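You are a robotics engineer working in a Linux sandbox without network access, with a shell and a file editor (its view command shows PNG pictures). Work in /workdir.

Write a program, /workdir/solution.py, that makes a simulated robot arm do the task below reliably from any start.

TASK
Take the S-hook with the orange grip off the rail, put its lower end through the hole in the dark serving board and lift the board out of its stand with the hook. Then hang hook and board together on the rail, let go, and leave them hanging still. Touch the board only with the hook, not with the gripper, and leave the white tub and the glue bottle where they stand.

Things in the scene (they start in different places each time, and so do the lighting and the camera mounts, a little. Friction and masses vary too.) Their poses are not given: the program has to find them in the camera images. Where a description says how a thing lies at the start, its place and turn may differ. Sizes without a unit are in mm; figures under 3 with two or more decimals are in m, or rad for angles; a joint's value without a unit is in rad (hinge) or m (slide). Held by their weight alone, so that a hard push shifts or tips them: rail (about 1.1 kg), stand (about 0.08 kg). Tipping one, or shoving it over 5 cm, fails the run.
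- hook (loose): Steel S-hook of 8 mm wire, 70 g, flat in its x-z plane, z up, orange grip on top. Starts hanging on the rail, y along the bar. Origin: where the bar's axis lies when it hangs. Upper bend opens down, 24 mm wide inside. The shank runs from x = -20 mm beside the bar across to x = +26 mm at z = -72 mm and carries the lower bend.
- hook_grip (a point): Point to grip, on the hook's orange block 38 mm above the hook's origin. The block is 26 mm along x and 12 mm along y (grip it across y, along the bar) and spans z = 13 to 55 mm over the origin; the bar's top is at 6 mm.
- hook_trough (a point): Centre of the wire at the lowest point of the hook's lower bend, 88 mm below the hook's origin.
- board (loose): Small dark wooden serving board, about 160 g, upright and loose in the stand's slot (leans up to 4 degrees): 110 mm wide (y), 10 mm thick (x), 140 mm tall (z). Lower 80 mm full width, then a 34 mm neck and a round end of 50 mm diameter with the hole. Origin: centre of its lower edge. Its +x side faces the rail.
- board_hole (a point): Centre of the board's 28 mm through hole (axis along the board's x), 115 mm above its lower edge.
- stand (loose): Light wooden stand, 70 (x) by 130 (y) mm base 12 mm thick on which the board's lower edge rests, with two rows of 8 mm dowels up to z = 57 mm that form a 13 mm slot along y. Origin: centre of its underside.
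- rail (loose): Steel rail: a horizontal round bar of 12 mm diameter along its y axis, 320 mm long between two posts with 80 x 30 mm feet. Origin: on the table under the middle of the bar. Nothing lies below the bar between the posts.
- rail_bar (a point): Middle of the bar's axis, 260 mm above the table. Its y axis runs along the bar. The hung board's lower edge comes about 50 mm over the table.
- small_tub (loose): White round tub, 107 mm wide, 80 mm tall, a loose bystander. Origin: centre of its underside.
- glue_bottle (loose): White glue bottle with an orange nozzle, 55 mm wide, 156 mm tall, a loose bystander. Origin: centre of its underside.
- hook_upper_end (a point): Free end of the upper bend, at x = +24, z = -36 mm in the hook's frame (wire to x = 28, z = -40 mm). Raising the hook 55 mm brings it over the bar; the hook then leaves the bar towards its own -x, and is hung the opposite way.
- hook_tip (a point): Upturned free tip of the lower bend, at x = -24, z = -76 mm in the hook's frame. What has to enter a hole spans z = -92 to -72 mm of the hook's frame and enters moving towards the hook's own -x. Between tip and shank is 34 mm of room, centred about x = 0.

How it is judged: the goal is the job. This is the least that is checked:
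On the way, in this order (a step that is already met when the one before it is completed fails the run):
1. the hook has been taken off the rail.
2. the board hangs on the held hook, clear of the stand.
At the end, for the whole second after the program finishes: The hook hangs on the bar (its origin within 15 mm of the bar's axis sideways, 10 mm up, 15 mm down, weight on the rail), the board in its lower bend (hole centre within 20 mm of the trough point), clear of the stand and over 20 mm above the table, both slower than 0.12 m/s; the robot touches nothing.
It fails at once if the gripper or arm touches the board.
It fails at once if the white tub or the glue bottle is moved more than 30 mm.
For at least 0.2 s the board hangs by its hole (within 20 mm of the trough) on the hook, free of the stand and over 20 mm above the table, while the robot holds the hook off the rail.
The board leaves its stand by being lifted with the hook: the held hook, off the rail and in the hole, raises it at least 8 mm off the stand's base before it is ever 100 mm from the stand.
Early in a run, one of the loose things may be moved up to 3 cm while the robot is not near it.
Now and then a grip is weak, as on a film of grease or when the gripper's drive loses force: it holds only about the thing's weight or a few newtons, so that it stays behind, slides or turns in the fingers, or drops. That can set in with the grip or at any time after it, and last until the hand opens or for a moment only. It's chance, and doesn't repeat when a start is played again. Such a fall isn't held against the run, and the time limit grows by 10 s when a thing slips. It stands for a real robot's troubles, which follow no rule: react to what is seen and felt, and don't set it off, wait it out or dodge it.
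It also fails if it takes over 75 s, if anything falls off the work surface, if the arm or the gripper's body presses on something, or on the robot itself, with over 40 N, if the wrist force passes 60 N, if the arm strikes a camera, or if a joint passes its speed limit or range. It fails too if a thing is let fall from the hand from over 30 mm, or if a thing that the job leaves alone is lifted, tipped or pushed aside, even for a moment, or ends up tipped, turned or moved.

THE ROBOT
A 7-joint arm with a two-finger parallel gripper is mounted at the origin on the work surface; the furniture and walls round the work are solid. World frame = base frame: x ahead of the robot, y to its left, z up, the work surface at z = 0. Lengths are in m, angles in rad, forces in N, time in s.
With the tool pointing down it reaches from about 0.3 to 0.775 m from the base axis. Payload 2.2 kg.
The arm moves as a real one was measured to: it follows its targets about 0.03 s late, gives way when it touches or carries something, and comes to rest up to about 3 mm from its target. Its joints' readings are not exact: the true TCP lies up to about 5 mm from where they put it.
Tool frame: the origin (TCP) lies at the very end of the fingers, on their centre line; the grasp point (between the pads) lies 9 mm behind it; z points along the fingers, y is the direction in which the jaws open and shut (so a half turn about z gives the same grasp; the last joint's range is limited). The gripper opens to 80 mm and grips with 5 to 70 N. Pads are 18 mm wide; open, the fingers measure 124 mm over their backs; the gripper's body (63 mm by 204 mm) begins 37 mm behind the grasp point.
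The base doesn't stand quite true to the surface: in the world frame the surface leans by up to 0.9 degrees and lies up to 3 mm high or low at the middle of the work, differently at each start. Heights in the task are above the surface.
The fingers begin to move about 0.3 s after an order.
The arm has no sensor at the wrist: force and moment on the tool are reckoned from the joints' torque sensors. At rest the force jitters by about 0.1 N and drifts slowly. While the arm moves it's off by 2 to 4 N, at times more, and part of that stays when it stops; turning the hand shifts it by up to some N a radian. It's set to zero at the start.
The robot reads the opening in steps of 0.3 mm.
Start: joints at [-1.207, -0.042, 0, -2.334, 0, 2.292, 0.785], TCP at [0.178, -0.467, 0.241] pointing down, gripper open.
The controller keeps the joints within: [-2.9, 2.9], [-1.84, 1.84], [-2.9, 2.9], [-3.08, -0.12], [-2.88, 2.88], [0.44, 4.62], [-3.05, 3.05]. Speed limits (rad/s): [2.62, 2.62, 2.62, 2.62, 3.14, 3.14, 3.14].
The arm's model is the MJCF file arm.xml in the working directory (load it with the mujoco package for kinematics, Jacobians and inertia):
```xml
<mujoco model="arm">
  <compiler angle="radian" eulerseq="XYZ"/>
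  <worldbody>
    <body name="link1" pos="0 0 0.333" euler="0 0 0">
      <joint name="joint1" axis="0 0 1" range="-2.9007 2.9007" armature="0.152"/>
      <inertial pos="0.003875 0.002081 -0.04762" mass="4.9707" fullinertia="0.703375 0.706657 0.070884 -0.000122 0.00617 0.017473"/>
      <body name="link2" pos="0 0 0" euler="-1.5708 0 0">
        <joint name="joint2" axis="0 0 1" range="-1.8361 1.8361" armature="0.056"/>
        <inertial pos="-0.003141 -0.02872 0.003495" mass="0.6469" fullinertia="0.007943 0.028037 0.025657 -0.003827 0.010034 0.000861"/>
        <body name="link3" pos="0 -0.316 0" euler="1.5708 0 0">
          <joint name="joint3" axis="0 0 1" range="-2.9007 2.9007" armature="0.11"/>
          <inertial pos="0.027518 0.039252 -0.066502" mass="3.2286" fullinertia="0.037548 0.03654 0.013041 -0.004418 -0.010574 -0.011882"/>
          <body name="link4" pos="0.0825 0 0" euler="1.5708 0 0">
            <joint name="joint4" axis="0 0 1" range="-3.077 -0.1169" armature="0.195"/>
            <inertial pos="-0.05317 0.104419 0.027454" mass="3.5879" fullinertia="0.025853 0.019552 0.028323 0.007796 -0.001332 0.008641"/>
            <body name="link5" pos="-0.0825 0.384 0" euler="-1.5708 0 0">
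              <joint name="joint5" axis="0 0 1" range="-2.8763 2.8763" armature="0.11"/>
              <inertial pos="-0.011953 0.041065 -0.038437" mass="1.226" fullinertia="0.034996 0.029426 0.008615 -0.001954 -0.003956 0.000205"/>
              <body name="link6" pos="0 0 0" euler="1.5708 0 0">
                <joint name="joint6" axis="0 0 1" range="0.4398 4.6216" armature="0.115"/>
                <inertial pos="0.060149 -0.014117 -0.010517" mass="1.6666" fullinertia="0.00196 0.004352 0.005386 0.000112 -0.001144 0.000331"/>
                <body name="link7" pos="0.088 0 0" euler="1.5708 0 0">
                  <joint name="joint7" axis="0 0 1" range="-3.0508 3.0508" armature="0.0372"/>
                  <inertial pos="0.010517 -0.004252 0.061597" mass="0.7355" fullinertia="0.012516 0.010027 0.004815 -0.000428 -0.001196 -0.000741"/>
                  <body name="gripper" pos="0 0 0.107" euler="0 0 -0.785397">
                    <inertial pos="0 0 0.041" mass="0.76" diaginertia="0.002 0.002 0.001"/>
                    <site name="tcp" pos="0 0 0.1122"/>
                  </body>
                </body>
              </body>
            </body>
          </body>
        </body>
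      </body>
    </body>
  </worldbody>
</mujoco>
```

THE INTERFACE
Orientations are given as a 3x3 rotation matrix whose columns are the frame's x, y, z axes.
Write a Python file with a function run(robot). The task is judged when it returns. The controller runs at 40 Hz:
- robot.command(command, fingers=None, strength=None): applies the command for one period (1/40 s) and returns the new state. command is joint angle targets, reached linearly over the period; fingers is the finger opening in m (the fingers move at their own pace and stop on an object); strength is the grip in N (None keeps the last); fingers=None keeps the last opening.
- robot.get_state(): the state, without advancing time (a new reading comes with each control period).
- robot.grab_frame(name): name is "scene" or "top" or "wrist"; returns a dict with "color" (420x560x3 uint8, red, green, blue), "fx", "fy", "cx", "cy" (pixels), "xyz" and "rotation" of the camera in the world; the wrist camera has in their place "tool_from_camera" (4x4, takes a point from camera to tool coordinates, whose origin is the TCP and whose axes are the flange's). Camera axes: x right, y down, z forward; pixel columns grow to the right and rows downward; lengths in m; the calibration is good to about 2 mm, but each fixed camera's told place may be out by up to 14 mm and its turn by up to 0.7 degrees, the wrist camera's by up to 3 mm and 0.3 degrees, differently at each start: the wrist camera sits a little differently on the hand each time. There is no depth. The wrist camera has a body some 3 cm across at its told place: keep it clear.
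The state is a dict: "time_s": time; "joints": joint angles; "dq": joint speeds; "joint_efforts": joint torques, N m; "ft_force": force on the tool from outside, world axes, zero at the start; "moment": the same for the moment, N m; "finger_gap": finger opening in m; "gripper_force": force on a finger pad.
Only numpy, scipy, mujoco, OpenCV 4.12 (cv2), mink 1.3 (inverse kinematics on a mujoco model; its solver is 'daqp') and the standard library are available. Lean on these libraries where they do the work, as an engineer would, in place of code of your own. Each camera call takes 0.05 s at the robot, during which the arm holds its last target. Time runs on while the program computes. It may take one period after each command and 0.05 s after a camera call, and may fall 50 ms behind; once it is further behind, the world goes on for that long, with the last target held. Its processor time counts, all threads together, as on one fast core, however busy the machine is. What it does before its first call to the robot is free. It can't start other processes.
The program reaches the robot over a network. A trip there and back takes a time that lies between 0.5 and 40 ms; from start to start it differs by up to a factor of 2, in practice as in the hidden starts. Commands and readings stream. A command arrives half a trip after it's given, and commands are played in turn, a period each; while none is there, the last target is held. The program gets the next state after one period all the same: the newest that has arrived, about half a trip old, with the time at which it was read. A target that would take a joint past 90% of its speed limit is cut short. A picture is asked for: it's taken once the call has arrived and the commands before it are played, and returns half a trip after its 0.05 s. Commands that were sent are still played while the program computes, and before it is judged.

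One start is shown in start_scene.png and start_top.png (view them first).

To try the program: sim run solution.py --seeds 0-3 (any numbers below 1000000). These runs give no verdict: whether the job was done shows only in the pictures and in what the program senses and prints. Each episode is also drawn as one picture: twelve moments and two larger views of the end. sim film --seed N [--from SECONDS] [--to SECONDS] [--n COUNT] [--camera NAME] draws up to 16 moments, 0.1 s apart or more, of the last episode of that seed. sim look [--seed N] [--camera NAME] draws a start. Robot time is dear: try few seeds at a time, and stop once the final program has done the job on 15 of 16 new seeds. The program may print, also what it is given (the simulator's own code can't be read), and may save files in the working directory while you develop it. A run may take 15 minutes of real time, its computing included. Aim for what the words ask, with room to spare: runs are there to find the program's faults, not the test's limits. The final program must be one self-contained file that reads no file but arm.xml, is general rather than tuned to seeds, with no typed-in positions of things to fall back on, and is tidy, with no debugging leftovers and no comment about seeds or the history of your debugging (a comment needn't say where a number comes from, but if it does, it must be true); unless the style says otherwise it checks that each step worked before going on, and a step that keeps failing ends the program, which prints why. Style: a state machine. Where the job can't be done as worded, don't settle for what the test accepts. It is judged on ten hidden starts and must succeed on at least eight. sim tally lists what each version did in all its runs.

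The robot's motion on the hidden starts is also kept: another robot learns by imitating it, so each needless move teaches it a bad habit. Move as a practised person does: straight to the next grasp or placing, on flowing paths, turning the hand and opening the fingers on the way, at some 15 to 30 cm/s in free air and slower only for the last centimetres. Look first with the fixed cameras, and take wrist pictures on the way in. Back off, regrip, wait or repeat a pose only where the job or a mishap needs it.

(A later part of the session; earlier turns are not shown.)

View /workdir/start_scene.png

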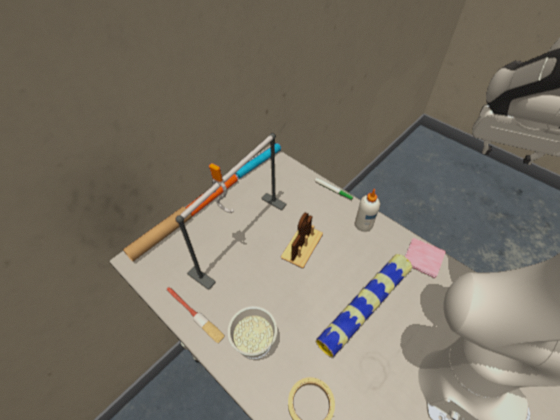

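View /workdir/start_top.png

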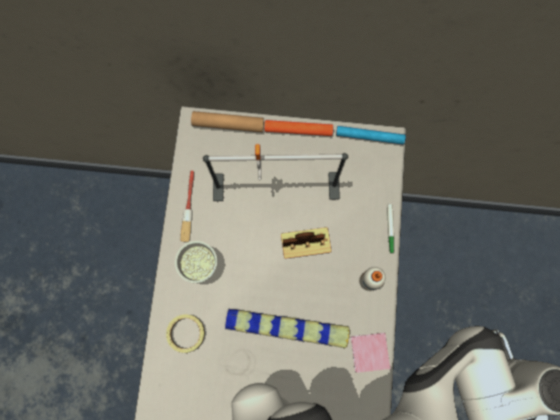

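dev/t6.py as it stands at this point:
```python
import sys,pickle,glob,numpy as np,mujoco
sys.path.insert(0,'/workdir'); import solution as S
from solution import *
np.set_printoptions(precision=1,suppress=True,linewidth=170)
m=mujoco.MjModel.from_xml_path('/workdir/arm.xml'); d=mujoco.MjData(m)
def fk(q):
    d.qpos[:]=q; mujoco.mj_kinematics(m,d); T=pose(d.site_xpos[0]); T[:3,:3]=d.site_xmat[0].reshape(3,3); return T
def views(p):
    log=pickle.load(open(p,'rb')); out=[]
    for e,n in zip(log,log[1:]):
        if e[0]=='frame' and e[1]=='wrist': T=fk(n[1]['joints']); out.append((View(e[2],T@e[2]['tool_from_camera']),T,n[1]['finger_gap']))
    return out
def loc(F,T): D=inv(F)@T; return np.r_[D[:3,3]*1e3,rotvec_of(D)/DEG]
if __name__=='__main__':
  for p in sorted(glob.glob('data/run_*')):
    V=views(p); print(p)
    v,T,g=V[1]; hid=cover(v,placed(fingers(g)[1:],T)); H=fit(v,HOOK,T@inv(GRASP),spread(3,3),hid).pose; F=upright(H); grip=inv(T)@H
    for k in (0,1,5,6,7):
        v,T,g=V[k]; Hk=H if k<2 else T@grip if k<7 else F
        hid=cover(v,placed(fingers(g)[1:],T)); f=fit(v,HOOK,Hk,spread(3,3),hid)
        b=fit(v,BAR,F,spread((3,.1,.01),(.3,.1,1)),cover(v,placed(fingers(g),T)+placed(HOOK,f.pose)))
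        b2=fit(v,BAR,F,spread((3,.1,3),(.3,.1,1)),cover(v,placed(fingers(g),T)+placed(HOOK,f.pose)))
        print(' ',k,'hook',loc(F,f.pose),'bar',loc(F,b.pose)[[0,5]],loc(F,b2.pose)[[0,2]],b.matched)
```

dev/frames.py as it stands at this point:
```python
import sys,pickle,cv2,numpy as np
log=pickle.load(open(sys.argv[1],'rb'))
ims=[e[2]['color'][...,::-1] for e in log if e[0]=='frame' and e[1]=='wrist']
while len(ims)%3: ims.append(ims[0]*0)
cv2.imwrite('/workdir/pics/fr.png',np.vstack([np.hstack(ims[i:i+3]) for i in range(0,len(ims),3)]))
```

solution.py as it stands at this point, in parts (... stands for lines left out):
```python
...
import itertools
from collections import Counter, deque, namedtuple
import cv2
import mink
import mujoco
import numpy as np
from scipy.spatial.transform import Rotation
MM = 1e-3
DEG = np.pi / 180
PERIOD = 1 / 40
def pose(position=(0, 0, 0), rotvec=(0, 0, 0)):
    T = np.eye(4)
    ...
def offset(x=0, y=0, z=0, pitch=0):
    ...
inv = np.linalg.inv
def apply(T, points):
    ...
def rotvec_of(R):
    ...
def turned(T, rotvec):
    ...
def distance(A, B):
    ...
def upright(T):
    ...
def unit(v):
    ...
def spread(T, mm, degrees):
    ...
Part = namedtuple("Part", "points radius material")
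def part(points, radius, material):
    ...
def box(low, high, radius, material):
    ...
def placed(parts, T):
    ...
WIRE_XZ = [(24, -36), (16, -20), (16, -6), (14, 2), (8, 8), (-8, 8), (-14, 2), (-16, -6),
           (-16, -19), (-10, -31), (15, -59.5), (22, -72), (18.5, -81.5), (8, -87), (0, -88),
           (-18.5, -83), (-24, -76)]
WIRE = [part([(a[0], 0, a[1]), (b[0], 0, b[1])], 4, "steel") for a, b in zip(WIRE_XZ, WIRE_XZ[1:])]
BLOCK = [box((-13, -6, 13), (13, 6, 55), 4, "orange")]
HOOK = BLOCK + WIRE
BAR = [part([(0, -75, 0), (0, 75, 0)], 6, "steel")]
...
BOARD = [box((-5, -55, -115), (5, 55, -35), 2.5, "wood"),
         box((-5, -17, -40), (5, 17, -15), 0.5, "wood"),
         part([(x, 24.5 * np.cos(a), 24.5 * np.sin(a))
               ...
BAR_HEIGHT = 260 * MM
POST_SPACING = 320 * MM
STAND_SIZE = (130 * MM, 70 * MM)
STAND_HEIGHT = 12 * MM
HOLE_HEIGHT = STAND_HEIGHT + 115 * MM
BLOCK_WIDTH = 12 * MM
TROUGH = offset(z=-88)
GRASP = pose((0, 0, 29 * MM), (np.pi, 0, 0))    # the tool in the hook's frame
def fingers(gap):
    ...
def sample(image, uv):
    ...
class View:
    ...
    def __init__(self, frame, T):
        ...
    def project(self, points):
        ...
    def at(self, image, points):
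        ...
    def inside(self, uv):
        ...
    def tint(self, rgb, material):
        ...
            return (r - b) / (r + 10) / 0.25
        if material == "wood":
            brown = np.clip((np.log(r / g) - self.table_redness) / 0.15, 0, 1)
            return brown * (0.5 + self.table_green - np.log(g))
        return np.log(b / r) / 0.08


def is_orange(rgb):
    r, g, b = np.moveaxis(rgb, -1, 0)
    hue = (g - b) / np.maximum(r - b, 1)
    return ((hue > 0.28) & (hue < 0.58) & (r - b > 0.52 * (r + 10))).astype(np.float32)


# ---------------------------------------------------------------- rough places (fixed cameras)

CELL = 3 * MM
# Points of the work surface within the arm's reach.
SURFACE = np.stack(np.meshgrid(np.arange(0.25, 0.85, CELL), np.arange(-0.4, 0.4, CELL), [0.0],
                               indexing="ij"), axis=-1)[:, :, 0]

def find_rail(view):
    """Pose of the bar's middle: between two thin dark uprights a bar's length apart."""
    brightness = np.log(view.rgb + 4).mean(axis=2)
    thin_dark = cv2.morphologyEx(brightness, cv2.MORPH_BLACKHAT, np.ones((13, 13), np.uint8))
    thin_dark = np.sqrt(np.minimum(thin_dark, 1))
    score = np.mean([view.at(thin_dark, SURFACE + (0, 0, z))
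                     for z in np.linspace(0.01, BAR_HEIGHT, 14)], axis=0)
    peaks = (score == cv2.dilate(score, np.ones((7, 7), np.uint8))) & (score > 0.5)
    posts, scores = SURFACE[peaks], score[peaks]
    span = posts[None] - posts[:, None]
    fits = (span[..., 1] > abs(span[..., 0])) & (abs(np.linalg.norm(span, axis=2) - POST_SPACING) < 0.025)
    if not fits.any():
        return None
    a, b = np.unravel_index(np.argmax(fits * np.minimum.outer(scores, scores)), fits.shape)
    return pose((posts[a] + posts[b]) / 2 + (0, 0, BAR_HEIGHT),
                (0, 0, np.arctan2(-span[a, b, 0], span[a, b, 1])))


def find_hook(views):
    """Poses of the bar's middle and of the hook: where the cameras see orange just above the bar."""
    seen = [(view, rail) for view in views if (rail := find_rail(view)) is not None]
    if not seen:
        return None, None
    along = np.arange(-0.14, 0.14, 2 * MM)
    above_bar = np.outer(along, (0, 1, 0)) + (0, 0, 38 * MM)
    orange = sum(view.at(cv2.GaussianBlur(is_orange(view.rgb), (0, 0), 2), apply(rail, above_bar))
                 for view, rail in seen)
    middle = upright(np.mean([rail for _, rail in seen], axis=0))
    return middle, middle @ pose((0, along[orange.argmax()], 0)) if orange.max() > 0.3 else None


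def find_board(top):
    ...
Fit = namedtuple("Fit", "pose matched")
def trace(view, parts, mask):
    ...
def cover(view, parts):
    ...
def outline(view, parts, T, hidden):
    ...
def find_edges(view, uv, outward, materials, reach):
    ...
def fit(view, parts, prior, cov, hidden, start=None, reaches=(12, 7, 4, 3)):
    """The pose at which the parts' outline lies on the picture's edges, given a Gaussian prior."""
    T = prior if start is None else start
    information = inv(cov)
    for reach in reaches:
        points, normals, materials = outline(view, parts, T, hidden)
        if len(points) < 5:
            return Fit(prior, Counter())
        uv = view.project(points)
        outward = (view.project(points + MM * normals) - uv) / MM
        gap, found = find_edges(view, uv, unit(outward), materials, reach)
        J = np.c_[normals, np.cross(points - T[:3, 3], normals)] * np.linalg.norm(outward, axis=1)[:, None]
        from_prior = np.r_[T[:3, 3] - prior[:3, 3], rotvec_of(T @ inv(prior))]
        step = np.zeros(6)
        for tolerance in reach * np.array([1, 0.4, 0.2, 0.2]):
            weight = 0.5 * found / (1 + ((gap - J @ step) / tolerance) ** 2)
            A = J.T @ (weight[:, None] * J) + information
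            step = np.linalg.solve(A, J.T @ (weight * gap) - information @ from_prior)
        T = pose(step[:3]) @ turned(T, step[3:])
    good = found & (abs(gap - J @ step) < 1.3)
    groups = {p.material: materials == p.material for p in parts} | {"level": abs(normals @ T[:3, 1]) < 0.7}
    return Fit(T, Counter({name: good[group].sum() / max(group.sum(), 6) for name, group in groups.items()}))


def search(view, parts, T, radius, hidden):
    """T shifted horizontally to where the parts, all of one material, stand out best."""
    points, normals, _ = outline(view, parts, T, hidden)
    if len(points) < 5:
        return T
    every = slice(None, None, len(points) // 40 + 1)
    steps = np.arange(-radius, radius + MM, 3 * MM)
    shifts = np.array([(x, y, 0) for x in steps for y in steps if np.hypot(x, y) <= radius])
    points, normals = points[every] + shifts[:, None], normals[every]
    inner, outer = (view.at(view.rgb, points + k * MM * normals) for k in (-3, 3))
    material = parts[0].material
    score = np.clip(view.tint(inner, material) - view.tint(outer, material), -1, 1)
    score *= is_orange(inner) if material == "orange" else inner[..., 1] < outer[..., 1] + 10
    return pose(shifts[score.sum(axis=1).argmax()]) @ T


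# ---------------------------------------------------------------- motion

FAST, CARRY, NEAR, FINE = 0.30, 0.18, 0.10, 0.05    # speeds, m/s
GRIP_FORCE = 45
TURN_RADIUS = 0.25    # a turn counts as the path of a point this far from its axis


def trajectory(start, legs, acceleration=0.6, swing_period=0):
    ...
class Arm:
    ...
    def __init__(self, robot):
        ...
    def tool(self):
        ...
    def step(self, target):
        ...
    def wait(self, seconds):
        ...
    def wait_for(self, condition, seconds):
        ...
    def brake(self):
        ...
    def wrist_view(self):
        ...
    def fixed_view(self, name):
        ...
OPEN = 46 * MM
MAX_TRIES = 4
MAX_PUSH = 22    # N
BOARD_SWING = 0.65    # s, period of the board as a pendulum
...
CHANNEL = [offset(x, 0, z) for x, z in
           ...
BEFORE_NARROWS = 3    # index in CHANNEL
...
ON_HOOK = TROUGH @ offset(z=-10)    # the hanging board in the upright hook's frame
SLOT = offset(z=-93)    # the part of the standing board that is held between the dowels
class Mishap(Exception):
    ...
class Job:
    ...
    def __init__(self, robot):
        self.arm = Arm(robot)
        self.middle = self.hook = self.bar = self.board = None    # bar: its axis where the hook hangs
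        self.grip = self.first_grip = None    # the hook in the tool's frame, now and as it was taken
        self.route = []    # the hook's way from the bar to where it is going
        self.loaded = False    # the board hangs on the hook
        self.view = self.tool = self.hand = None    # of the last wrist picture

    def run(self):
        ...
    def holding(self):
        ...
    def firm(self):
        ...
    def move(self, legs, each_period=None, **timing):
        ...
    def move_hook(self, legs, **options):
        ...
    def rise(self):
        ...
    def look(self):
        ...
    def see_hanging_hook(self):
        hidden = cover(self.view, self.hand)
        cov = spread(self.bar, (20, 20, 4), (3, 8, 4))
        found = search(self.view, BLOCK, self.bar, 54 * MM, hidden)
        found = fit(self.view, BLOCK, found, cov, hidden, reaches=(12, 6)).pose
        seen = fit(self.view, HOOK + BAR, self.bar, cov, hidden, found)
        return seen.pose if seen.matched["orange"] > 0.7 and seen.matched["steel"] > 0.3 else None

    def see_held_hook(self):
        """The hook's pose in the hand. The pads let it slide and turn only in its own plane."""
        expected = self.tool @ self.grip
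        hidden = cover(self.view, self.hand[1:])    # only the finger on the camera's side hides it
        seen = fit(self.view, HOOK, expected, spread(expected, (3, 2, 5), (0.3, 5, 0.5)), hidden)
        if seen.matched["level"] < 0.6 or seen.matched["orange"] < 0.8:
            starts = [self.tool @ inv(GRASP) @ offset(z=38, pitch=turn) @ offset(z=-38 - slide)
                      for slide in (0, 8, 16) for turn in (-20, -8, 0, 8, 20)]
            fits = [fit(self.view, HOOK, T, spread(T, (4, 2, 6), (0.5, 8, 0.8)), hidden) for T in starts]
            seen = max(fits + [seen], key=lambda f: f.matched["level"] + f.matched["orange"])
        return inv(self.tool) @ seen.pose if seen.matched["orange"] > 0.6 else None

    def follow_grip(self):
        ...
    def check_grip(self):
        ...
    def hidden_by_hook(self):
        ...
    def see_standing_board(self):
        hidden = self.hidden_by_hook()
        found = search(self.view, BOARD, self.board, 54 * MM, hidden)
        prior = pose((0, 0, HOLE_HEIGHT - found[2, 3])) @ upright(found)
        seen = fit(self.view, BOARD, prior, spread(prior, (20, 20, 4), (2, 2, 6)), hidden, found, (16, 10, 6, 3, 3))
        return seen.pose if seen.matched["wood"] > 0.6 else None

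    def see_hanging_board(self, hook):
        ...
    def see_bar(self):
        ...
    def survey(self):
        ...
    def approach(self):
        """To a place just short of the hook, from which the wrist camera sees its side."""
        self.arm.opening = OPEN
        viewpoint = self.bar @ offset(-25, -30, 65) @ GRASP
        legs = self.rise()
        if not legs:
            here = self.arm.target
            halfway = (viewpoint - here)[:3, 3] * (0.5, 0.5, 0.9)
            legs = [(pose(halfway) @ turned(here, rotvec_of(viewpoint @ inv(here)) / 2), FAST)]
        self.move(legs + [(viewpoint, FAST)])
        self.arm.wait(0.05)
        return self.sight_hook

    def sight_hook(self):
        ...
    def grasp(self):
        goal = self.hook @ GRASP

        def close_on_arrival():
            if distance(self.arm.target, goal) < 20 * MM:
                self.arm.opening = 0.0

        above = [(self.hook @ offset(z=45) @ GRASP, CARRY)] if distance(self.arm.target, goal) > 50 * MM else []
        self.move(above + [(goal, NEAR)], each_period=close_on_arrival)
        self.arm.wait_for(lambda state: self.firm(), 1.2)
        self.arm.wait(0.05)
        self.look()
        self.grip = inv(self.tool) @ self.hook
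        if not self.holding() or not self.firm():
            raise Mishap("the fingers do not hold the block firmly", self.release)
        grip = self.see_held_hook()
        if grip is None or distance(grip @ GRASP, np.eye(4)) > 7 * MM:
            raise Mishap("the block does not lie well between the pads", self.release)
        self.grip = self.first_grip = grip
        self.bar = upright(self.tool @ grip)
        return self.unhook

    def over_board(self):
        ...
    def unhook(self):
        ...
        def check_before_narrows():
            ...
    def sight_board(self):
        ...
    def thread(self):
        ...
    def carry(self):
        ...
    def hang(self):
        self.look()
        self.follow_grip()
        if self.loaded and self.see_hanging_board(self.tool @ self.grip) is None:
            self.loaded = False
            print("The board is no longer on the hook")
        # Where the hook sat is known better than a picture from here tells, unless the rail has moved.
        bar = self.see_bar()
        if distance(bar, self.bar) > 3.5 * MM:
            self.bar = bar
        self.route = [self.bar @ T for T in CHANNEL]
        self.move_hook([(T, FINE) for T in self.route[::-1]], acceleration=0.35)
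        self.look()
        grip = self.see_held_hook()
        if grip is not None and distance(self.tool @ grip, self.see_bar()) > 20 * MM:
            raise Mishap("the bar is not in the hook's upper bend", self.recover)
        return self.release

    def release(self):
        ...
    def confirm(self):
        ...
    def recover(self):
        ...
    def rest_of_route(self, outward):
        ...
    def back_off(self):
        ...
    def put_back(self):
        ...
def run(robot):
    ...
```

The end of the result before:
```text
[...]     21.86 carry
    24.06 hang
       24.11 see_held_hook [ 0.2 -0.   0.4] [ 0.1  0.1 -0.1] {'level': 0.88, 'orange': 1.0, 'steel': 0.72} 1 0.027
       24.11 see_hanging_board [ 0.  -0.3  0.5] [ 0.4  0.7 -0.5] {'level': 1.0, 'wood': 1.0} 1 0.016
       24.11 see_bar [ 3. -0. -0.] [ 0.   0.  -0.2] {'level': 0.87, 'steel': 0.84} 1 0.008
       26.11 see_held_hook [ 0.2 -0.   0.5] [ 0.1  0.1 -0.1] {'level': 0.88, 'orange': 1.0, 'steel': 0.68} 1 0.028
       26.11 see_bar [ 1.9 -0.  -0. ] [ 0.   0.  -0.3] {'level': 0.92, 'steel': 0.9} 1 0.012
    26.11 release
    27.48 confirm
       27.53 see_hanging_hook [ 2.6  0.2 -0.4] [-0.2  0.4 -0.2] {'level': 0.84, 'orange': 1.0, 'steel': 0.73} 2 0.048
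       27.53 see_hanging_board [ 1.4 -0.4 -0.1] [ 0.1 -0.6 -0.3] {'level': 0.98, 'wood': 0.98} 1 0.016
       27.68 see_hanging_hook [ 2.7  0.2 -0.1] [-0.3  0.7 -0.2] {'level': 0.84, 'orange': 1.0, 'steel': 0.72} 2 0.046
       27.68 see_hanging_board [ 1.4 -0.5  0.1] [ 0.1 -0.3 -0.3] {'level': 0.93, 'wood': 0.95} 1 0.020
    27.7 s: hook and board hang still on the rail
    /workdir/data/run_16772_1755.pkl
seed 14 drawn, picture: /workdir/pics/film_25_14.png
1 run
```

```bash
cd /workdir; rm dev/inject.txt; cat > dev/t7.py <<'E'
import sys; sys.path.insert(0,'dev')
from t6 import *
import types,time
rng=np.random.default_rng(0)
def fixed(p):
    log=pickle.load(open(p,'rb')); out=[]
    for e in log:
        if e[0]=='frame' and e[1]!='wrist': T=pose(e[2]['xyz']); T[:3,:3]=e[2]['rotation']; out.append(View(e[2],T))
    return out[:2]
def job(V,k):
    j=Job.__new__(Job); j.view,j.tool,g=V[k]; j.hand=placed(fingers(g),j.tool); j.grip=None; return j
E=[]
for p in sorted(glob.glob('data/old/run_*')+glob.glob('data/run_*')):
    V=views(p); F=fixed(p); j=job(V,0); mid,j.bar=find_hook(F); j.board=find_board(F[0]); H=j.hook=j.see_hanging_hook(); j.bar=upright(H); B=j.see_standing_board()
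    errs=[loc(j.bar,r)[[0,5]] if (r:=find_rail(v)) is not None else [np.nan]*2 for v in F]; E.append(np.ravel(errs))
    badh=[];badb=[];badb0=[]
    k=2 if 'old' in p else 3
    j2=job(V,k); j2.bar=upright(H); j2.grip=inv(GRASP); j2.grip=j2.see_held_hook(); j2.board=B; B2=j2.see_standing_board()
    for a in np.arange(8)*np.pi/4:
        d=pose([.05*np.cos(a),.05*np.sin(a),0]); t=(0,0,rng.uniform(-.08,.08))
        j.bar=d@turned(upright(H),t); h=j.see_hanging_hook(); badh.append(-1 if h is None else round(distance(h,H)*1e3))
        j.bar=upright(H); j.board=d@turned(upright(B),np.multiply(t,2)); b=j.see_standing_board(); badb0.append(-1 if b is None else round(distance(b,B2)*1e3))
        j2.board=d@turned(upright(B),np.multiply(t,2)); b=j2.see_standing_board(); badb.append(-1 if b is None else round(distance(b,B2)*1e3))
    print(p[-14:],E[-1],badh,badb0,badb)
print(np.nanmean(E,0),np.nanstd(E,0))
E
python dev/t7.py
```

```text
16004_1387.pkl [-17.8  -0.7 -13.7  -0.9] [0, 0, 0, 0, 0, 0, 0, 0] [2, 2, 2, 2, 2, 2, 2, 2] [0, 0, 0, 0, 0, 0, 0, 0]
16115_1472.pkl [-13.3  -0.3  -8.6  -1.5] [0, 0, 0, 0, 0, 0, 0, 0] [1, 1, 1, 1, 1, 1, 1, 1] [0, 0, 0, 0, 0, 0, 0, 0]
16118_1475.pkl [-8.5  0.2  2.8 -1. ] [0, 0, 0, 0, 0, 0, 0, 1] [2, 2, 2, 2, 2, 2, 2, 2] [0, 0, 0, 0, 0, 0, 0, 0]
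16118_1478.pkl [ -2.8   0.1 -25.4  -2.4] [0, 0, 0, 0, 0, 0, -1, 1] [2, 2, 3, 3, 3, 3, 3, 2] [0, 0, 0, 0, 0, 0, 0, 0]
16121_1470.pkl [-29.4  -0.9 -17.1  -1.3] [0, 0, 0, 0, 0, 0, 0, 0] [3, 2, -1, 1, 1, -1, 7, 1] [0, 0, 0, 0, 0, 0, 0, 0]
16165_1505.pkl [-9.8 -0.5 -9.6  2.2] [0, 0, 0, 0, 0, 0, 0, 0] [1, 1, 1, 1, 1, 1, 1, 1] [0, 0, 0, 0, 0, 0, 0, 0]
16171_1508.pkl [  1.5   0.7 -24.8  -0.7] [0, 0, 0, 0, 0, 0, 0, 0] [-1, 2, 3, 2, 3, 2, 2, 3] [0, 0, 0, 0, 0, 0, 0, 0]
16585_1642.pkl [-10.8  -0.8 -13.9  -2.9] [0, 0, 0, 0, 0, 0, 0, 0] [2, 2, 2, 2, 2, 2, 2, 2] [0, 0, 0, 0, 0, 0, 0, 0]
16587_1643.pkl [-25.    1.5 -24.2   1.5] [0, 0, 0, 0, 0, 0, 0, 0] [1, 1, 1, 1, 1, 1, 1, 1] [0, 0, 0, 0, 0, 0, 0, 0]
16639_1693.pkl [ -9.4   0.1 -23.3   2.9] [1, 1, 1, 1, 1, 1, 1, 1] [2, 2, 2, 2, 2, 2, 2, 2] [0, 0, 0, 0, 0, 0, 0, 0]
16710_1736.pkl [  5.6   0.4 -21.4  -2.1] [0, 0, 0, 0, 0, 0, 0, 0] [3, 2, 2, 3, 2, 2, 2, 2] [0, 0, 0, 0, 0, 0, 0, 0]
16772_1755.pkl [-6.   0.7 -6.4 -1.7] [0, 0, 0, 0, 0, 0, 0, 0] [-1, 1, 1, 1, 1, 1, 1, -1] [0, 0, 0, 0, 0, 0, 0, 0]
[-10.5   0.  -15.5  -0.7] [9.6 0.7 8.5 1.8]
```

```bash
cd /workdir; python - <<'E'
s=open('solution.py').read()
s=s.replace("np.ones((13, 13), np.uint8)","np.ones((19, 19), np.uint8)")
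s=s.replace('''    score = np.mean([view.at(thin_dark, SURFACE + (0, 0, z))
                     for z in np.linspace(0.01, BAR_HEIGHT, 14)], axis=0)
''','''    post = [(0, 0, z) for z in np.linspace(0.02, BAR_HEIGHT - 0.01, 12)]
    foot = [(x, 0, 0.005) for x in (-0.036, -0.028, 0.028, 0.036)]
    score = np.mean([view.at(thin_dark, SURFACE + point) for point in post + foot], axis=0)
''')
s=s.replace('''        found = search(self.view, BLOCK, self.bar, 54 * MM, hidden)
''','''        found = search(self.view, BLOCK, self.bar, hidden)
''').replace("search(self.view, BOARD, self.board, 54 * MM, hidden)","search(self.view, BOARD, self.board, hidden)")
a=s.index("def search("); b=s.index("# ---------------------------------------------------------------- motion")
s=s[:a]+'''def search(view, parts, T, hidden):
    """T shifted horizontally, by up to about 6 cm, to where the parts (of one material) stand out best."""
    material = parts[0].material
    for radius, spacing in ((60 * MM, 4 * MM), (12 * MM, 2 * MM)):
        points, normals, _ = outline(view, parts, T, hidden)
        if len(points) < 5:
            break
        some = slice(None, None, len(points) // 40 + 1)
        steps = np.arange(-radius, radius + MM, spacing)
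        shifts = np.array([(x, y, 0) for x in steps for y in steps if np.hypot(x, y) <= radius])
        points, normals = points[some] + shifts[:, None], normals[some]
        inner, outer = (view.at(view.rgb, points + k * MM * normals) for k in (-3.5, 3.5))
        score = np.clip(view.tint(inner, material) - view.tint(outer, material), -1, 1)
        score *= is_orange(inner) if material == "orange" else inner[..., 1] < outer[..., 1] + 10
        T = pose(shifts[score.sum(axis=1).argmax()]) @ T
    return T


'''+s[b:]
s=s.replace('''            starts = [self.tool @ inv(GRASP) @ offset(z=38, pitch=turn) @ offset(z=-38 - slide)
                      for slide in (0, 8, 16) for turn in (-20, -8, 0, 8, 20)]
            fits = [fit(self.view, HOOK, T, spread(T, (4, 2, 6), (0.5, 8, 0.8)), hidden) for T in starts]
            seen = max(fits + [seen], key=lambda f: f.matched["level"] + f.matched["orange"])
''','''@@''').replace('''        if seen.matched["level"] < 0.6 or seen.matched["orange"] < 0.8:
@@''','''
        def quality(result):
            return result.matched["level"] + result.matched["orange"]

        for turn, slide in itertools.product((0, -8, 8, -20, 20), (8, 18, 0)):
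            if quality(seen) > 1.55:
                break
            T = self.tool @ inv(GRASP) @ offset(z=38, pitch=turn) @ offset(z=-38 - slide)
            seen = max(seen, fit(self.view, HOOK, T, spread(T, (4, 2, 6), (0.5, 8, 0.8)), hidden), key=quality)
''')
s=s.replace('''        self.bar = upright(self.tool @ grip)
''','''        self.bar = upright(self.tool @ grip)
        self.bar = self.see_bar()
''')
s=s.replace('''            self.loaded = False
            print("The board is no longer on the hook")
''','''            raise Mishap("the board is no longer on the hook", self.hang)
''')
s=s.replace("offset(-25, -30, 65)","offset(-18, -25, 65)")
open('solution.py','w').write(s)
E
python dev/t7.py; python - <<'E'
import sys; sys.path.insert(0,'/workdir')
import solution as S, pickle, glob, numpy as np,time
for f in sorted(glob.glob('/workdir/data/start_*')):
    d=pickle.load(open(f,'rb')); vs=[]
    for n in('top','scene'):
        T=S.pose(d[n]['xyz']); T[:3,:3]=d[n]['rotation']; vs.append(S.View(d[n],T))
    print([S.find_rail(v)[:2,3].round(3) for v in vs],[S.find_hook([v])[1] is not None for v in vs])
E
```

```text
16004_1387.pkl [-16.7  -0.2  -5.2  -0.7] [0, 0, 0, 1, 0, 1, 0, 0] [2, 2, 2, 2, 2, 2, 2, 2] [0, 0, 0, 0, 0, 0, 0, 0]
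16115_1472.pkl [-10.3  -0.1  -0.2   0.4] [0, 0, 0, 0, 0, 0, 0, 0] [1, 1, 1, 1, 1, 1, 1, 1] [0, 0, 0, 0, 0, 0, 0, 0]
16118_1475.pkl [-8.5  0.2  6.   0.2] [0, 0, 0, 0, 0, 0, 0, 0] [2, 2, 2, 2, 2, 2, 2, 2] [0, 0, 0, 0, 0, 0, 0, 0]
16118_1478.pkl [  1.9   0.7 -18.7  -1.2] [0, 0, 0, 0, 0, 0, -1, 0] [2, 2, 3, 3, 2, 3, 2, 2] [0, 0, 0, 0, 0, 0, 0, 0]
[array([0.571, 0.025]), array([0.553, 0.022])] [True, True]
[array([ 0.634, -0.034]), array([ 0.639, -0.032])] [True, True]
[array([ 0.625, -0.044]), array([ 0.636, -0.046])] [True, True]
[array([0.639, 0.061]), array([0.652, 0.053])] [True, True]
[array([0.667, 0.064]), array([0.64 , 0.079])] [True, True]
[array([ 0.675, -0.073]), array([ 0.672, -0.055])] [True, True]
[array([ 0.642, -0.029]), array([ 0.654, -0.029])] [True, True]
[array([0.595, 0.059]), array([0.604, 0.065])] [True, True]
[array([ 0.559, -0.037]), array([ 0.574, -0.029])] [True, True]
[array([0.558, 0.055]), array([0.538, 0.064])] [True, True]
[array([0.666, 0.038]), array([0.676, 0.043])] [True, True]
[array([0.648, 0.008]), array([0.624, 0.016])] [True, True]
Traceback (most recent call last):
  File "/workdir/dev/t7.py", line 18, in <module>
    j2=job(V,k); j2.bar=upright(H); j2.grip=inv(GRASP); j2.grip=j2.see_held_hook(); j2.board=B; B2=j2.see_standing_board()
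                                                                                                   ~~~~~~~~~~~~~~~~~~~~~^^
  File "/workdir/solution.py", line 592, in see_standing_board
    found = search(self.view, BOARD, self.board, hidden)
  File "/workdir/solution.py", line 326, in search
    points, normals, _ = outline(view, parts, T, hidden)
                         ~~~~~~~^^^^^^^^^^^^^^^^^^^^^^^^
  File "/workdir/solution.py", line 269, in outline
    points, normals, materials = trace(view, placed(parts, T), mask)
                                             ~~~~~~^^^^^^^^^^
  File "/workdir/solution.py", line 85, in placed
    return [p._replace(points=apply(T, p.points)) for p in parts]
                              ~~~~~^^^^^^^^^^^^^
  File "/workdir/solution.py", line 38, in apply
    return np.asarray(points) @ T[:3, :3].T + T[:3, 3]
                                ~^^^^^^^^
TypeError: 'NoneType' object is not subscriptable
```

```bash
cd /workdir; python - <<'E'
s=open('solution.py').read()
s=s.replace('''    groups = {p.material: materials == p.material for p in parts} | {"level": abs(normals @ T[:3, 1]) < 0.7}
    return Fit(T, Counter({name: good[group].sum() / max(group.sum(), 6) for name, group in groups.items()}))
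''','''    matched = Counter({m: good[materials == m].sum() / max((materials == m).sum(), 30) for m in set(materials)})
    level = abs(normals @ T[:3, 1]) < 0.7
    matched["level"] = good[level].sum() / max(level.sum(), 6)
    return Fit(T, matched)
''')
open('solution.py','w').write(s)
E
sed -i 's/B=j.see_standing_board()$/B0=j.board; B=j.see_standing_board(); B=B0 if B is None else B/' dev/t7.py
cat > dev/t8.py <<'E'
import sys; sys.path.insert(0,'dev')
exec(open('dev/t7.py').read().split('E=[]')[0])
p='data/old/run_16118_1478.pkl'; V=views(p); F=fixed(p); j=job(V,0); mid,j.bar=find_hook(F); H=j.see_hanging_hook()
j.bar=pose([0,-.05,0])@upright(H); hid=cover(j.view,j.hand); T=search(j.view,BLOCK,j.bar,hid); print(loc(upright(H),T))
cov = spread(j.bar, (20, 20, 4), (3, 8, 4)); f=fit(j.view,BLOCK,T,cov,hid,reaches=(12,6)); print(loc(upright(H),f.pose),f.matched)
f=fit(j.view,HOOK+BAR,j.bar,cov,hid,f.pose); print(loc(upright(H),f.pose),f.matched)
im=j.view.rgb.astype(np.uint8)[...,::-1].copy()
for u in j.view.project(outline(j.view,BLOCK,T,hid)[0]): cv2.circle(im,tuple(u.round().astype(int)),1,(0,255,0),-1)
cv2.imwrite('pics/fr.png',np.hstack([im,np.repeat(is_orange(j.view.rgb)[...,None]*255,3,2).astype(np.uint8)]))
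E
python dev/t8.py
```

View /workdir/pics/fr.png

```text
[ 0.3 -2.   0.   0.   0.  -0. ]
[ 0.2 -0.1  1.   1.   2.4 -0.3] Counter({np.str_('orange'): np.float64(1.0), 'level': np.float64(1.0)})
[ 0.1 -0.1  0.5  0.8  2.3  0. ] Counter({np.str_('orange'): np.float64(1.0), 'level': np.float64(0.6470588235294118), np.str_('steel'): np.float64(0.5368421052631579)})
```

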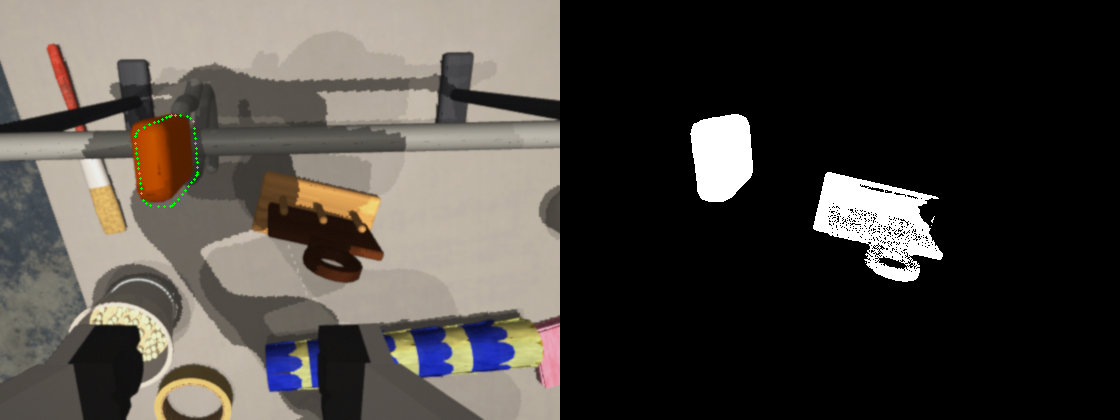

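```bash
cd /workdir; cat > dev/t8.py <<'E'
import sys; sys.path.insert(0,'dev')
exec(open('dev/t7.py').read().split('E=[]')[0])
np.set_printoptions(precision=2)
for p in sorted(glob.glob('data/old/run_*')+glob.glob('data/run_*')):
    V=views(p); F=fixed(p); j=job(V,0); mid,j.bar=find_hook(F); H=j.see_hanging_hook(); B=find_board(F[0])
    r,g,b=np.moveaxis(j.view.rgb,-1,0); sat=(r-b)/(r+10); hue=(g-b)/np.maximum(r-b,1)
    m=cv2.erode(cover(j.view,placed(BLOCK,H)),np.ones((5,5)))>0
    s=(cv2.erode(((sat>.4)&(r>70)).astype(np.uint8)&cover(j.view,placed([box((-50,-80,-127),(50,80,-100),1,'x')],B)),np.ones((3,3)))>0)&~m
    print(np.percentile(sat[m],[2,50]),np.percentile(hue[m],[2,98]),np.percentile(sat[s],[50,95]),np.percentile(hue[s],[5,50]))
E
python dev/t8.py
```

```text
[0.77 0.96] [0.33 0.49] [0.61 0.64] [0.36 0.57]
[0.84 0.94] [0.33 0.4 ] [0.55 0.69] [0.37 0.66]
[0.86 0.95] [0.35 0.59] [0.57 0.58] [0.51 0.53]
[0.88 0.94] [0.36 0.42] [0.58 0.61] [0.39 0.53]
[0.8  0.95] [0.34 0.52] [0.52 0.58] [0.51 0.64]
[0.88 0.96] [0.34 0.6 ] [0.61 0.73] [0.32 0.54]
[0.62 0.86] [0.31 0.6 ] [0.56 0.58] [0.47 0.49]
[0.91 0.93] [0.35 0.43] [0.61 0.63] [0.51 0.56]
[0.85 0.94] [0.35 0.43] [0.59 0.69] [0.34 0.52]
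[0.87 0.94] [0.37 0.6 ] [0.54 0.56] [0.51 0.54]
[0.84 0.92] [0.35 0.41] [0.55 0.57] [0.52 0.55]
[0.72 0.82] [0.33 0.38] [0.56 0.6 ] [0.35 0.53]
```

```bash
cd /workdir; python - <<'E'
s=open('solution.py').read()
a=s.index("def is_orange"); b=s.index("# ---------------------------------------------------------------- rough")
s=s[:a]+'''def orangeness(rgb):
    """0 to 1: near 1 for the hook's grip, low for the paler stand, 0 for reds and yellows."""
    r, g, b = np.moveaxis(rgb, -1, 0)
    hue, saturation = (g - b) / np.maximum(r - b, 1), (r - b) / (r + 10)
    return ((hue > 0.28) & (hue < 0.62)) * np.clip((saturation - 0.5) / 0.3, 0, 1)


'''+s[b:]
s=s.replace("is_orange(","orangeness(").replace("orange.max() > 0.3","orange.max() > 0.2")
open('solution.py','w').write(s)
E
python dev/t7.py; python - <<'E'
import sys; sys.path.insert(0,'/workdir')
import solution as S, pickle, glob, numpy as np,time
for f in sorted(glob.glob('/workdir/data/start_*')):
    d=pickle.load(open(f,'rb')); vs=[]
    for n in('top','scene'):
        T=S.pose(d[n]['xyz']); T[:3,:3]=d[n]['rotation']; vs.append(S.View(d[n],T))
    o=[]
    for v in ([vs[0]],[vs[1]],vs):
        m,h=S.find_hook(v); o.append(None if h is None else round((S.inv(m)@h)[1,3]*1e3))
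    print(o,end=' ')
E
echo; echo "unhook 0.0 32 0.014" > dev/inject.txt; sim run dev/rec.py --seeds 15;  echo "unhook 2.0 6 0.02" > dev/inject.txt; sim run dev/rec.py --seeds 16; rm dev/inject.txt
```

```text
16004_1387.pkl [-16.7  -0.3  -5.2  -0.7] [0, 0, 0, 0, 0, 1, 1, 0] [2, 2, 2, 2, 2, 2, 2, 2] [0, 0, 0, 0, 0, 0, 0, 0]
16115_1472.pkl [-10.3  -0.1  -0.2   0.4] [0, 0, 0, 0, 0, 0, 0, 0] [1, 1, 1, 1, 1, 1, 1, 1] [0, 0, 0, 0, 0, 0, 0, 0]
16118_1475.pkl [-8.5  0.2  6.   0.2] [0, 0, 0, 0, 0, 0, 0, 0] [2, 2, 2, 2, 2, 2, 2, 2] [0, 0, 0, 0, 0, 0, 0, 0]
16118_1478.pkl [  1.9   0.7 -18.7  -1.2] [0, 0, 0, 0, 0, 0, 0, 1] [2, 2, 3, 3, 2, 3, 2, 2] [0, 0, 0, 0, 0, 0, 0, 0]
16121_1470.pkl [-23.2  -0.5 -11.5   0.8] [0, 0, 0, 0, 0, 0, 0, 0] [-1, -1, -1, -1, -1, -1, -1, -1] [0, 0, 0, 0, -1, 0, 0, 0]
16165_1505.pkl [-5.5 -0.   7.   0. ] [0, 0, 0, 0, 0, 0, 0, 0] [1, 1, 1, 1, 1, 1, 1, 1] [0, 0, 0, 0, 0, 0, 0, 0]
16171_1508.pkl [  6.    0.  -15.5  -1.3] [0, 0, 0, 0, 1, 0, 0, 0] [2, 2, 11, 3, 11, 2, 2, 2] [0, 0, 0, 0, 0, 0, 0, 0]
16585_1642.pkl [-10.8  -0.8  -6.6  -0.2] [0, 0, 0, 0, 0, 0, 0, 0] [2, 2, 2, 2, 2, 2, 2, 2] [0, 0, 0, 0, 0, 0, 0, 0]
16587_1643.pkl [-22.4   0.5 -11.9   1.2] [0, 0, 0, 0, 0, 0, 0, 0] [1, 1, 1, 1, 1, 1, 1, 1] [0, 0, 0, 0, 0, 0, 0, 0]
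16639_1693.pkl [-5.  -0.2 -4.8  0.2] [2, 1, 1, 1, 1, 1, 1, 1] [2, 2, 2, 2, 2, 2, 2, 2] [0, 0, 0, 0, 0, 0, 0, 0]
16710_1736.pkl [  5.6   0.4 -16.2  -0.2] [0, 0, 0, 0, 0, 0, 0, 0] [3, 2, 2, 2, 2, 3, 3, 2] [0, 0, 0, 0, 0, 0, 0, 0]
16772_1755.pkl [-1.6  1.  -2.8 -0.3] [0, 0, 0, 0, 0, 0, 0, 0] [-1, 1, 1, 1, -1, 1, 1, -1] [0, 0, 0, 0, 0, 0, 0, 0]
[-7.5  0.1 -6.7 -0.1] [9.4 0.5 8.  0.7]
[68, 52, 68] [-64, -62, -64] [74, 76, 76] [-14, -12, -14] [38, 36, 36] [-10, -10, -10] [-20, -18, -18] [-22, -22, -22] [None, 24, 24] [64, 78, 64] [-18, -16, -18] [72, 70, 72] 
seed 15: ran (28.14 s, 0.46 s of it while the program computed)
  peaks (forces smoothed over 0.04 s; joint_speed as a share of its limit): {'wrist_N': 3.74, 'joint_speed': 0.23}
  printed:
    0.00 survey
    0.00 approach
    3.00 sight_hook
       3.06 see_hanging_hook [18.3 -0.9 -2.4] [0.8 2.7 1.2] {'level': 0.71, np.str_('orange'): 1.0, np.str_('steel'): 0.58} 2 0.041
       3.06 see_standing_board None {'level': 0.53, np.str_('wood'): 0.51} 1 0.019
    3.06 grasp
       4.61 see_held_hook [-0.3  2.1  1.7] [-0.4 -0.2  0.1] {'level': 0.93, np.str_('orange'): 0.97, np.str_('steel'): 0.8} 1 0.032
       4.61 see_bar [ 0.2 -0.   0. ] [0.  0.  0.4] {'level': 0.93, np.str_('steel'): 0.9} 1 0.012
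    4.61 unhook
       5.61 see_held_hook [  8.6   0.7 -31.6] [ 0.4  0.8 -0.9] {'level': 0.08, np.str_('orange'): 0.0, np.str_('steel'): 0.08} 16 0.327
    5.6 s, unhook: the hook has slipped 32 mm in the fingers
    5.96 recover
    5.96 release
    6.73 sight_hook
       6.78 see_hanging_hook [-0.8  1.1 -1.9] [ 0.9  3.7 -0.5] {'level': 0.9, np.str_('orange'): 1.0, np.str_('steel'): 0.8} 2 0.035
       6.78 see_standing_board None {'level': 0.78, np.str_('wood'): 0.6} 1 0.016
    6.78 grasp
       7.99 see_held_hook [0.4 2.2 1.5] [-0.4 -0.3  0.1] {'level': 1.0, np.str_('orange'): 0.98, np.str_('steel'): 0.79} 1 0.016
       7.99 see_bar [ 0.1  0.  -0. ] [0.  0.  0.4] {'level': 0.96, np.str_('steel'): 0.94} 1 0.008
    7.99 unhook
    8.9 s, unhook: the hook has slid out of the fingers
    9.02 recover
    9.02 release
    9.79 sight_hook
       9.84 see_hanging_hook [-0.4  1.  -0.9] [ 1.   2.4 -0.5] {'level': 0.89, np.str_('orange'): 1.0, np.str_('steel'): 0.8} 2 0.027
       9.84 see_standing_board [15.4  1.3 -0.2] [ -0.5  -1.8 -12.5] {'level': 0.83, np.str_('wood'): 0.7} 1 0.016
    9.84 grasp
       10.97 see_held_hook [0.1 2.3 1.1] [-0.4  0.2  0.2] {'level': 0.93, np.str_('orange'): 0.97, np.str_('steel'): 0.76} 1 0.019
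       10.97 see_bar [ 0.3  0.  -0. ] [0.  0.  0.3] {'level': 0.96, np.str_('steel'): 0.94} 1 0.008
    10.97 unhook
    11.8 s, unhook: the hook has slid out of the fingers
    11.94 recover
    11.94 release
    12.72 sight_hook
       12.77 see_hanging_hook [-0.7  1.2 -1.5] [ 0.7  2.4 -0.3] {'level': 0.9, np.str_('orange'): 0.98, np.str_('steel'): 0.73} 2 0.042
       12.77 see_standing_board None {'level': 0.74, np.str_('wood'): 0.6} 1 0.020
    12.77 grasp
       13.90 see_held_hook [0.4 2.3 1.5] [-0.4 -0.1  0.1] {'level': 1.0, np.str_('orange'): 0.98, np.str_('steel'): 0.77} 1 0.027
       13.90 see_bar [ 0.2  0.  -0. ] [0.  0.  0.3] {'level': 0.96, np.str_('steel'): 0.94} 1 0.004
    13.90 unhook
       14.90 see_held_hook [-0.2  0.1 -0.5] [-0.1 -0.1  0. ] {'level': 1.0, np.str_('orange'): 0.9, np.str_('steel'): 0.62} 1 0.034
    17.30 sight_board
       17.35 see_held_hook [-0.3  0.1 -0.6] [-0.1 -0.2 -0.2] {'level': 1.0, np.str_('orange'): 0.93, np.str_('steel'): 0.81} 1 0.026
       17.35 see_standing_board [-12.7   0.1   0. ] [ 0.7  1.4 12.4] {'level': 0.86, np.str_('wood'): 0.86} 1 0.030
    18.18 sight_board
       18.23 see_held_hook [-0.4  0.1 -0.5] [-0.   0.1 -0.1] {'level': 0.87, np.str_('orange'): 0.91, np.str_('steel'): 0.76} 1 0.036
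       18.23 see_standing_board [-0.8 -0.2 -0.1] [0.  0.  0.1] {'level': 0.86, np.str_('wood'): 0.83} 1 0.036
    18.23 thread
       20.23 see_held_hook [-0.4  0.1 -0.5] [-0.  0.  0.] {'level': 1.0, np.str_('orange'): 0.91, np.str_('steel'): 0.79} 1 0.032
       20.23 see_hanging_board [-2.7 -0.5 -0.9] [ 2.2 -1.  -0. ] {'level': 0.88, np.str_('wood'): 0.91} 1 0.020
    20.23 carry
    23.15 hang
       23.21 see_held_hook [-0.4  0.1 -0.7] [-0.   0.1 -0. ] {'level': 1.0, np.str_('orange'): 0.93, np.str_('steel'): 0.77} 1 0.020
       23.21 see_hanging_board [-2.  -0.6 -1. ] [ 2.1  1.6 -0.2] {'level': 1.0, np.str_('wood'): 0.99} 1 0.012
       23.21 see_bar [ 0.5 -0.   0. ] [ 0.   0.  -0.8] {'level': 0.87, np.str_('steel'): 0.84} 1 0.008
       25.21 see_held_hook [-0.5  0.2 -0.8] [-0.1  0.   0. ] {'level': 0.93, np.str_('orange'): 1.0, np.str_('steel'): 0.71} 1 0.027
       25.21 see_bar [-0.1  0.   0. ] [ 0.  0. -0.] {'level': 0.92, np.str_('steel'): 0.9} 1 0.012
    25.21 release
    26.58 confirm
       26.63 see_hanging_hook [-0.1  0.4 -0.9] [ 1.1 -1.8 -0.6] {'level': 0.93, np.str_('orange'): 1.0, np.str_('steel'): 0.8} 2 0.044
       26.63 see_hanging_board [-1.  -0.9 -0.4] [1.6 0.4 0.4] {'level': 0.96, np.str_('wood'): 0.97} 1 0.016
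       26.78 see_hanging_hook [ 0.1  0.5 -0.4] [ 1.5 -1.9 -0.7] {'level': 0.9, np.str_('orange'): 1.0, np.str_('steel'): 0.8} 2 0.025
       26.78 see_hanging_board [-1.  -1.  -0.1] [2.  0.4 0.6] {'level': 0.96, np.str_('wood'): 0.97} 1 0.012
    26.8 s: hook and board hang still on the rail
    /workdir/data/run_17006_1908.pkl
seed 15 drawn, picture: /workdir/pics/film_26_15.png
1 run
seed 16: ran (12.5 s, 0.41 s of it while the program computed)
  peaks (forces smoothed over 0.04 s; joint_speed as a share of its limit): {'wrist_N': 2.21, 'joint_speed': 0.35}
  printed:
    0.00 survey
    0.00 approach
    3.31 sight_hook
       3.36 see_hanging_hook [10.4 -2.7  2. ] [-0.6  2.1 -0.4] {'level': 0.66, np.str_('orange'): 0.98, np.str_('steel'): 0.6} 2 0.042
       3.36 see_standing_board [ 7.3 20.6  0.8] [-0.4 -0.2  0. ] {'level': 0.93, np.str_('wood'): 0.96} 1 0.024
    3.36 grasp
       4.86 see_held_hook [-0.6  0.4  2.2] [-0.4  0.   0. ] {'level': 0.86, np.str_('orange'): 0.97, np.str_('steel'): 0.62} 1 0.032
       4.86 see_bar [ 0.3 -0.  -0. ] [ 0.   0.  -0.3] {'level': 0.88, np.str_('steel'): 0.86} 1 0.012
    4.86 unhook
       5.87 see_held_hook [-0.1 -0.  -0.3] [-0.1 -0.1 -0.1] {'level': 1.0, np.str_('orange'): 0.97, np.str_('steel'): 0.58} 1 0.028
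    7.2 s, unhook: the hook has slid out of the fingers
    7.39 recover
    7.39 release
    8.17 sight_hook
       8.22 see_hanging_hook None {'level': 0.0, np.str_('steel'): 0.07} 2 0.032
    8.2 s, sight_hook: the wrist camera does not find the hook on the bar
    8.37 approach
    9.89 sight_hook
       9.94 see_hanging_hook None {'level': 0.06, np.str_('orange'): 0.19, np.str_('steel'): 0.02} 2 0.046
    9.9 s, sight_hook: the wrist camera does not find the hook on the bar
    10.09 survey
    10.1 s, survey: the fixed cameras do not find the hook on the rail
    10.40 survey
    10.4 s, survey: the fixed cameras do not find the hook on the rail
    10.65 survey
    10.7 s, survey: the fixed cameras do not find the hook on the rail
    10.96 survey
    11.0 s, survey: the fixed cameras do not find the hook on the rail
    Stopped, the job is not done: the fixed cameras do not find the hook on the rail
    /workdir/data/run_17048_1941.pkl
seed 16 drawn, picture: /workdir/pics/film_27_16.png
1 run
```

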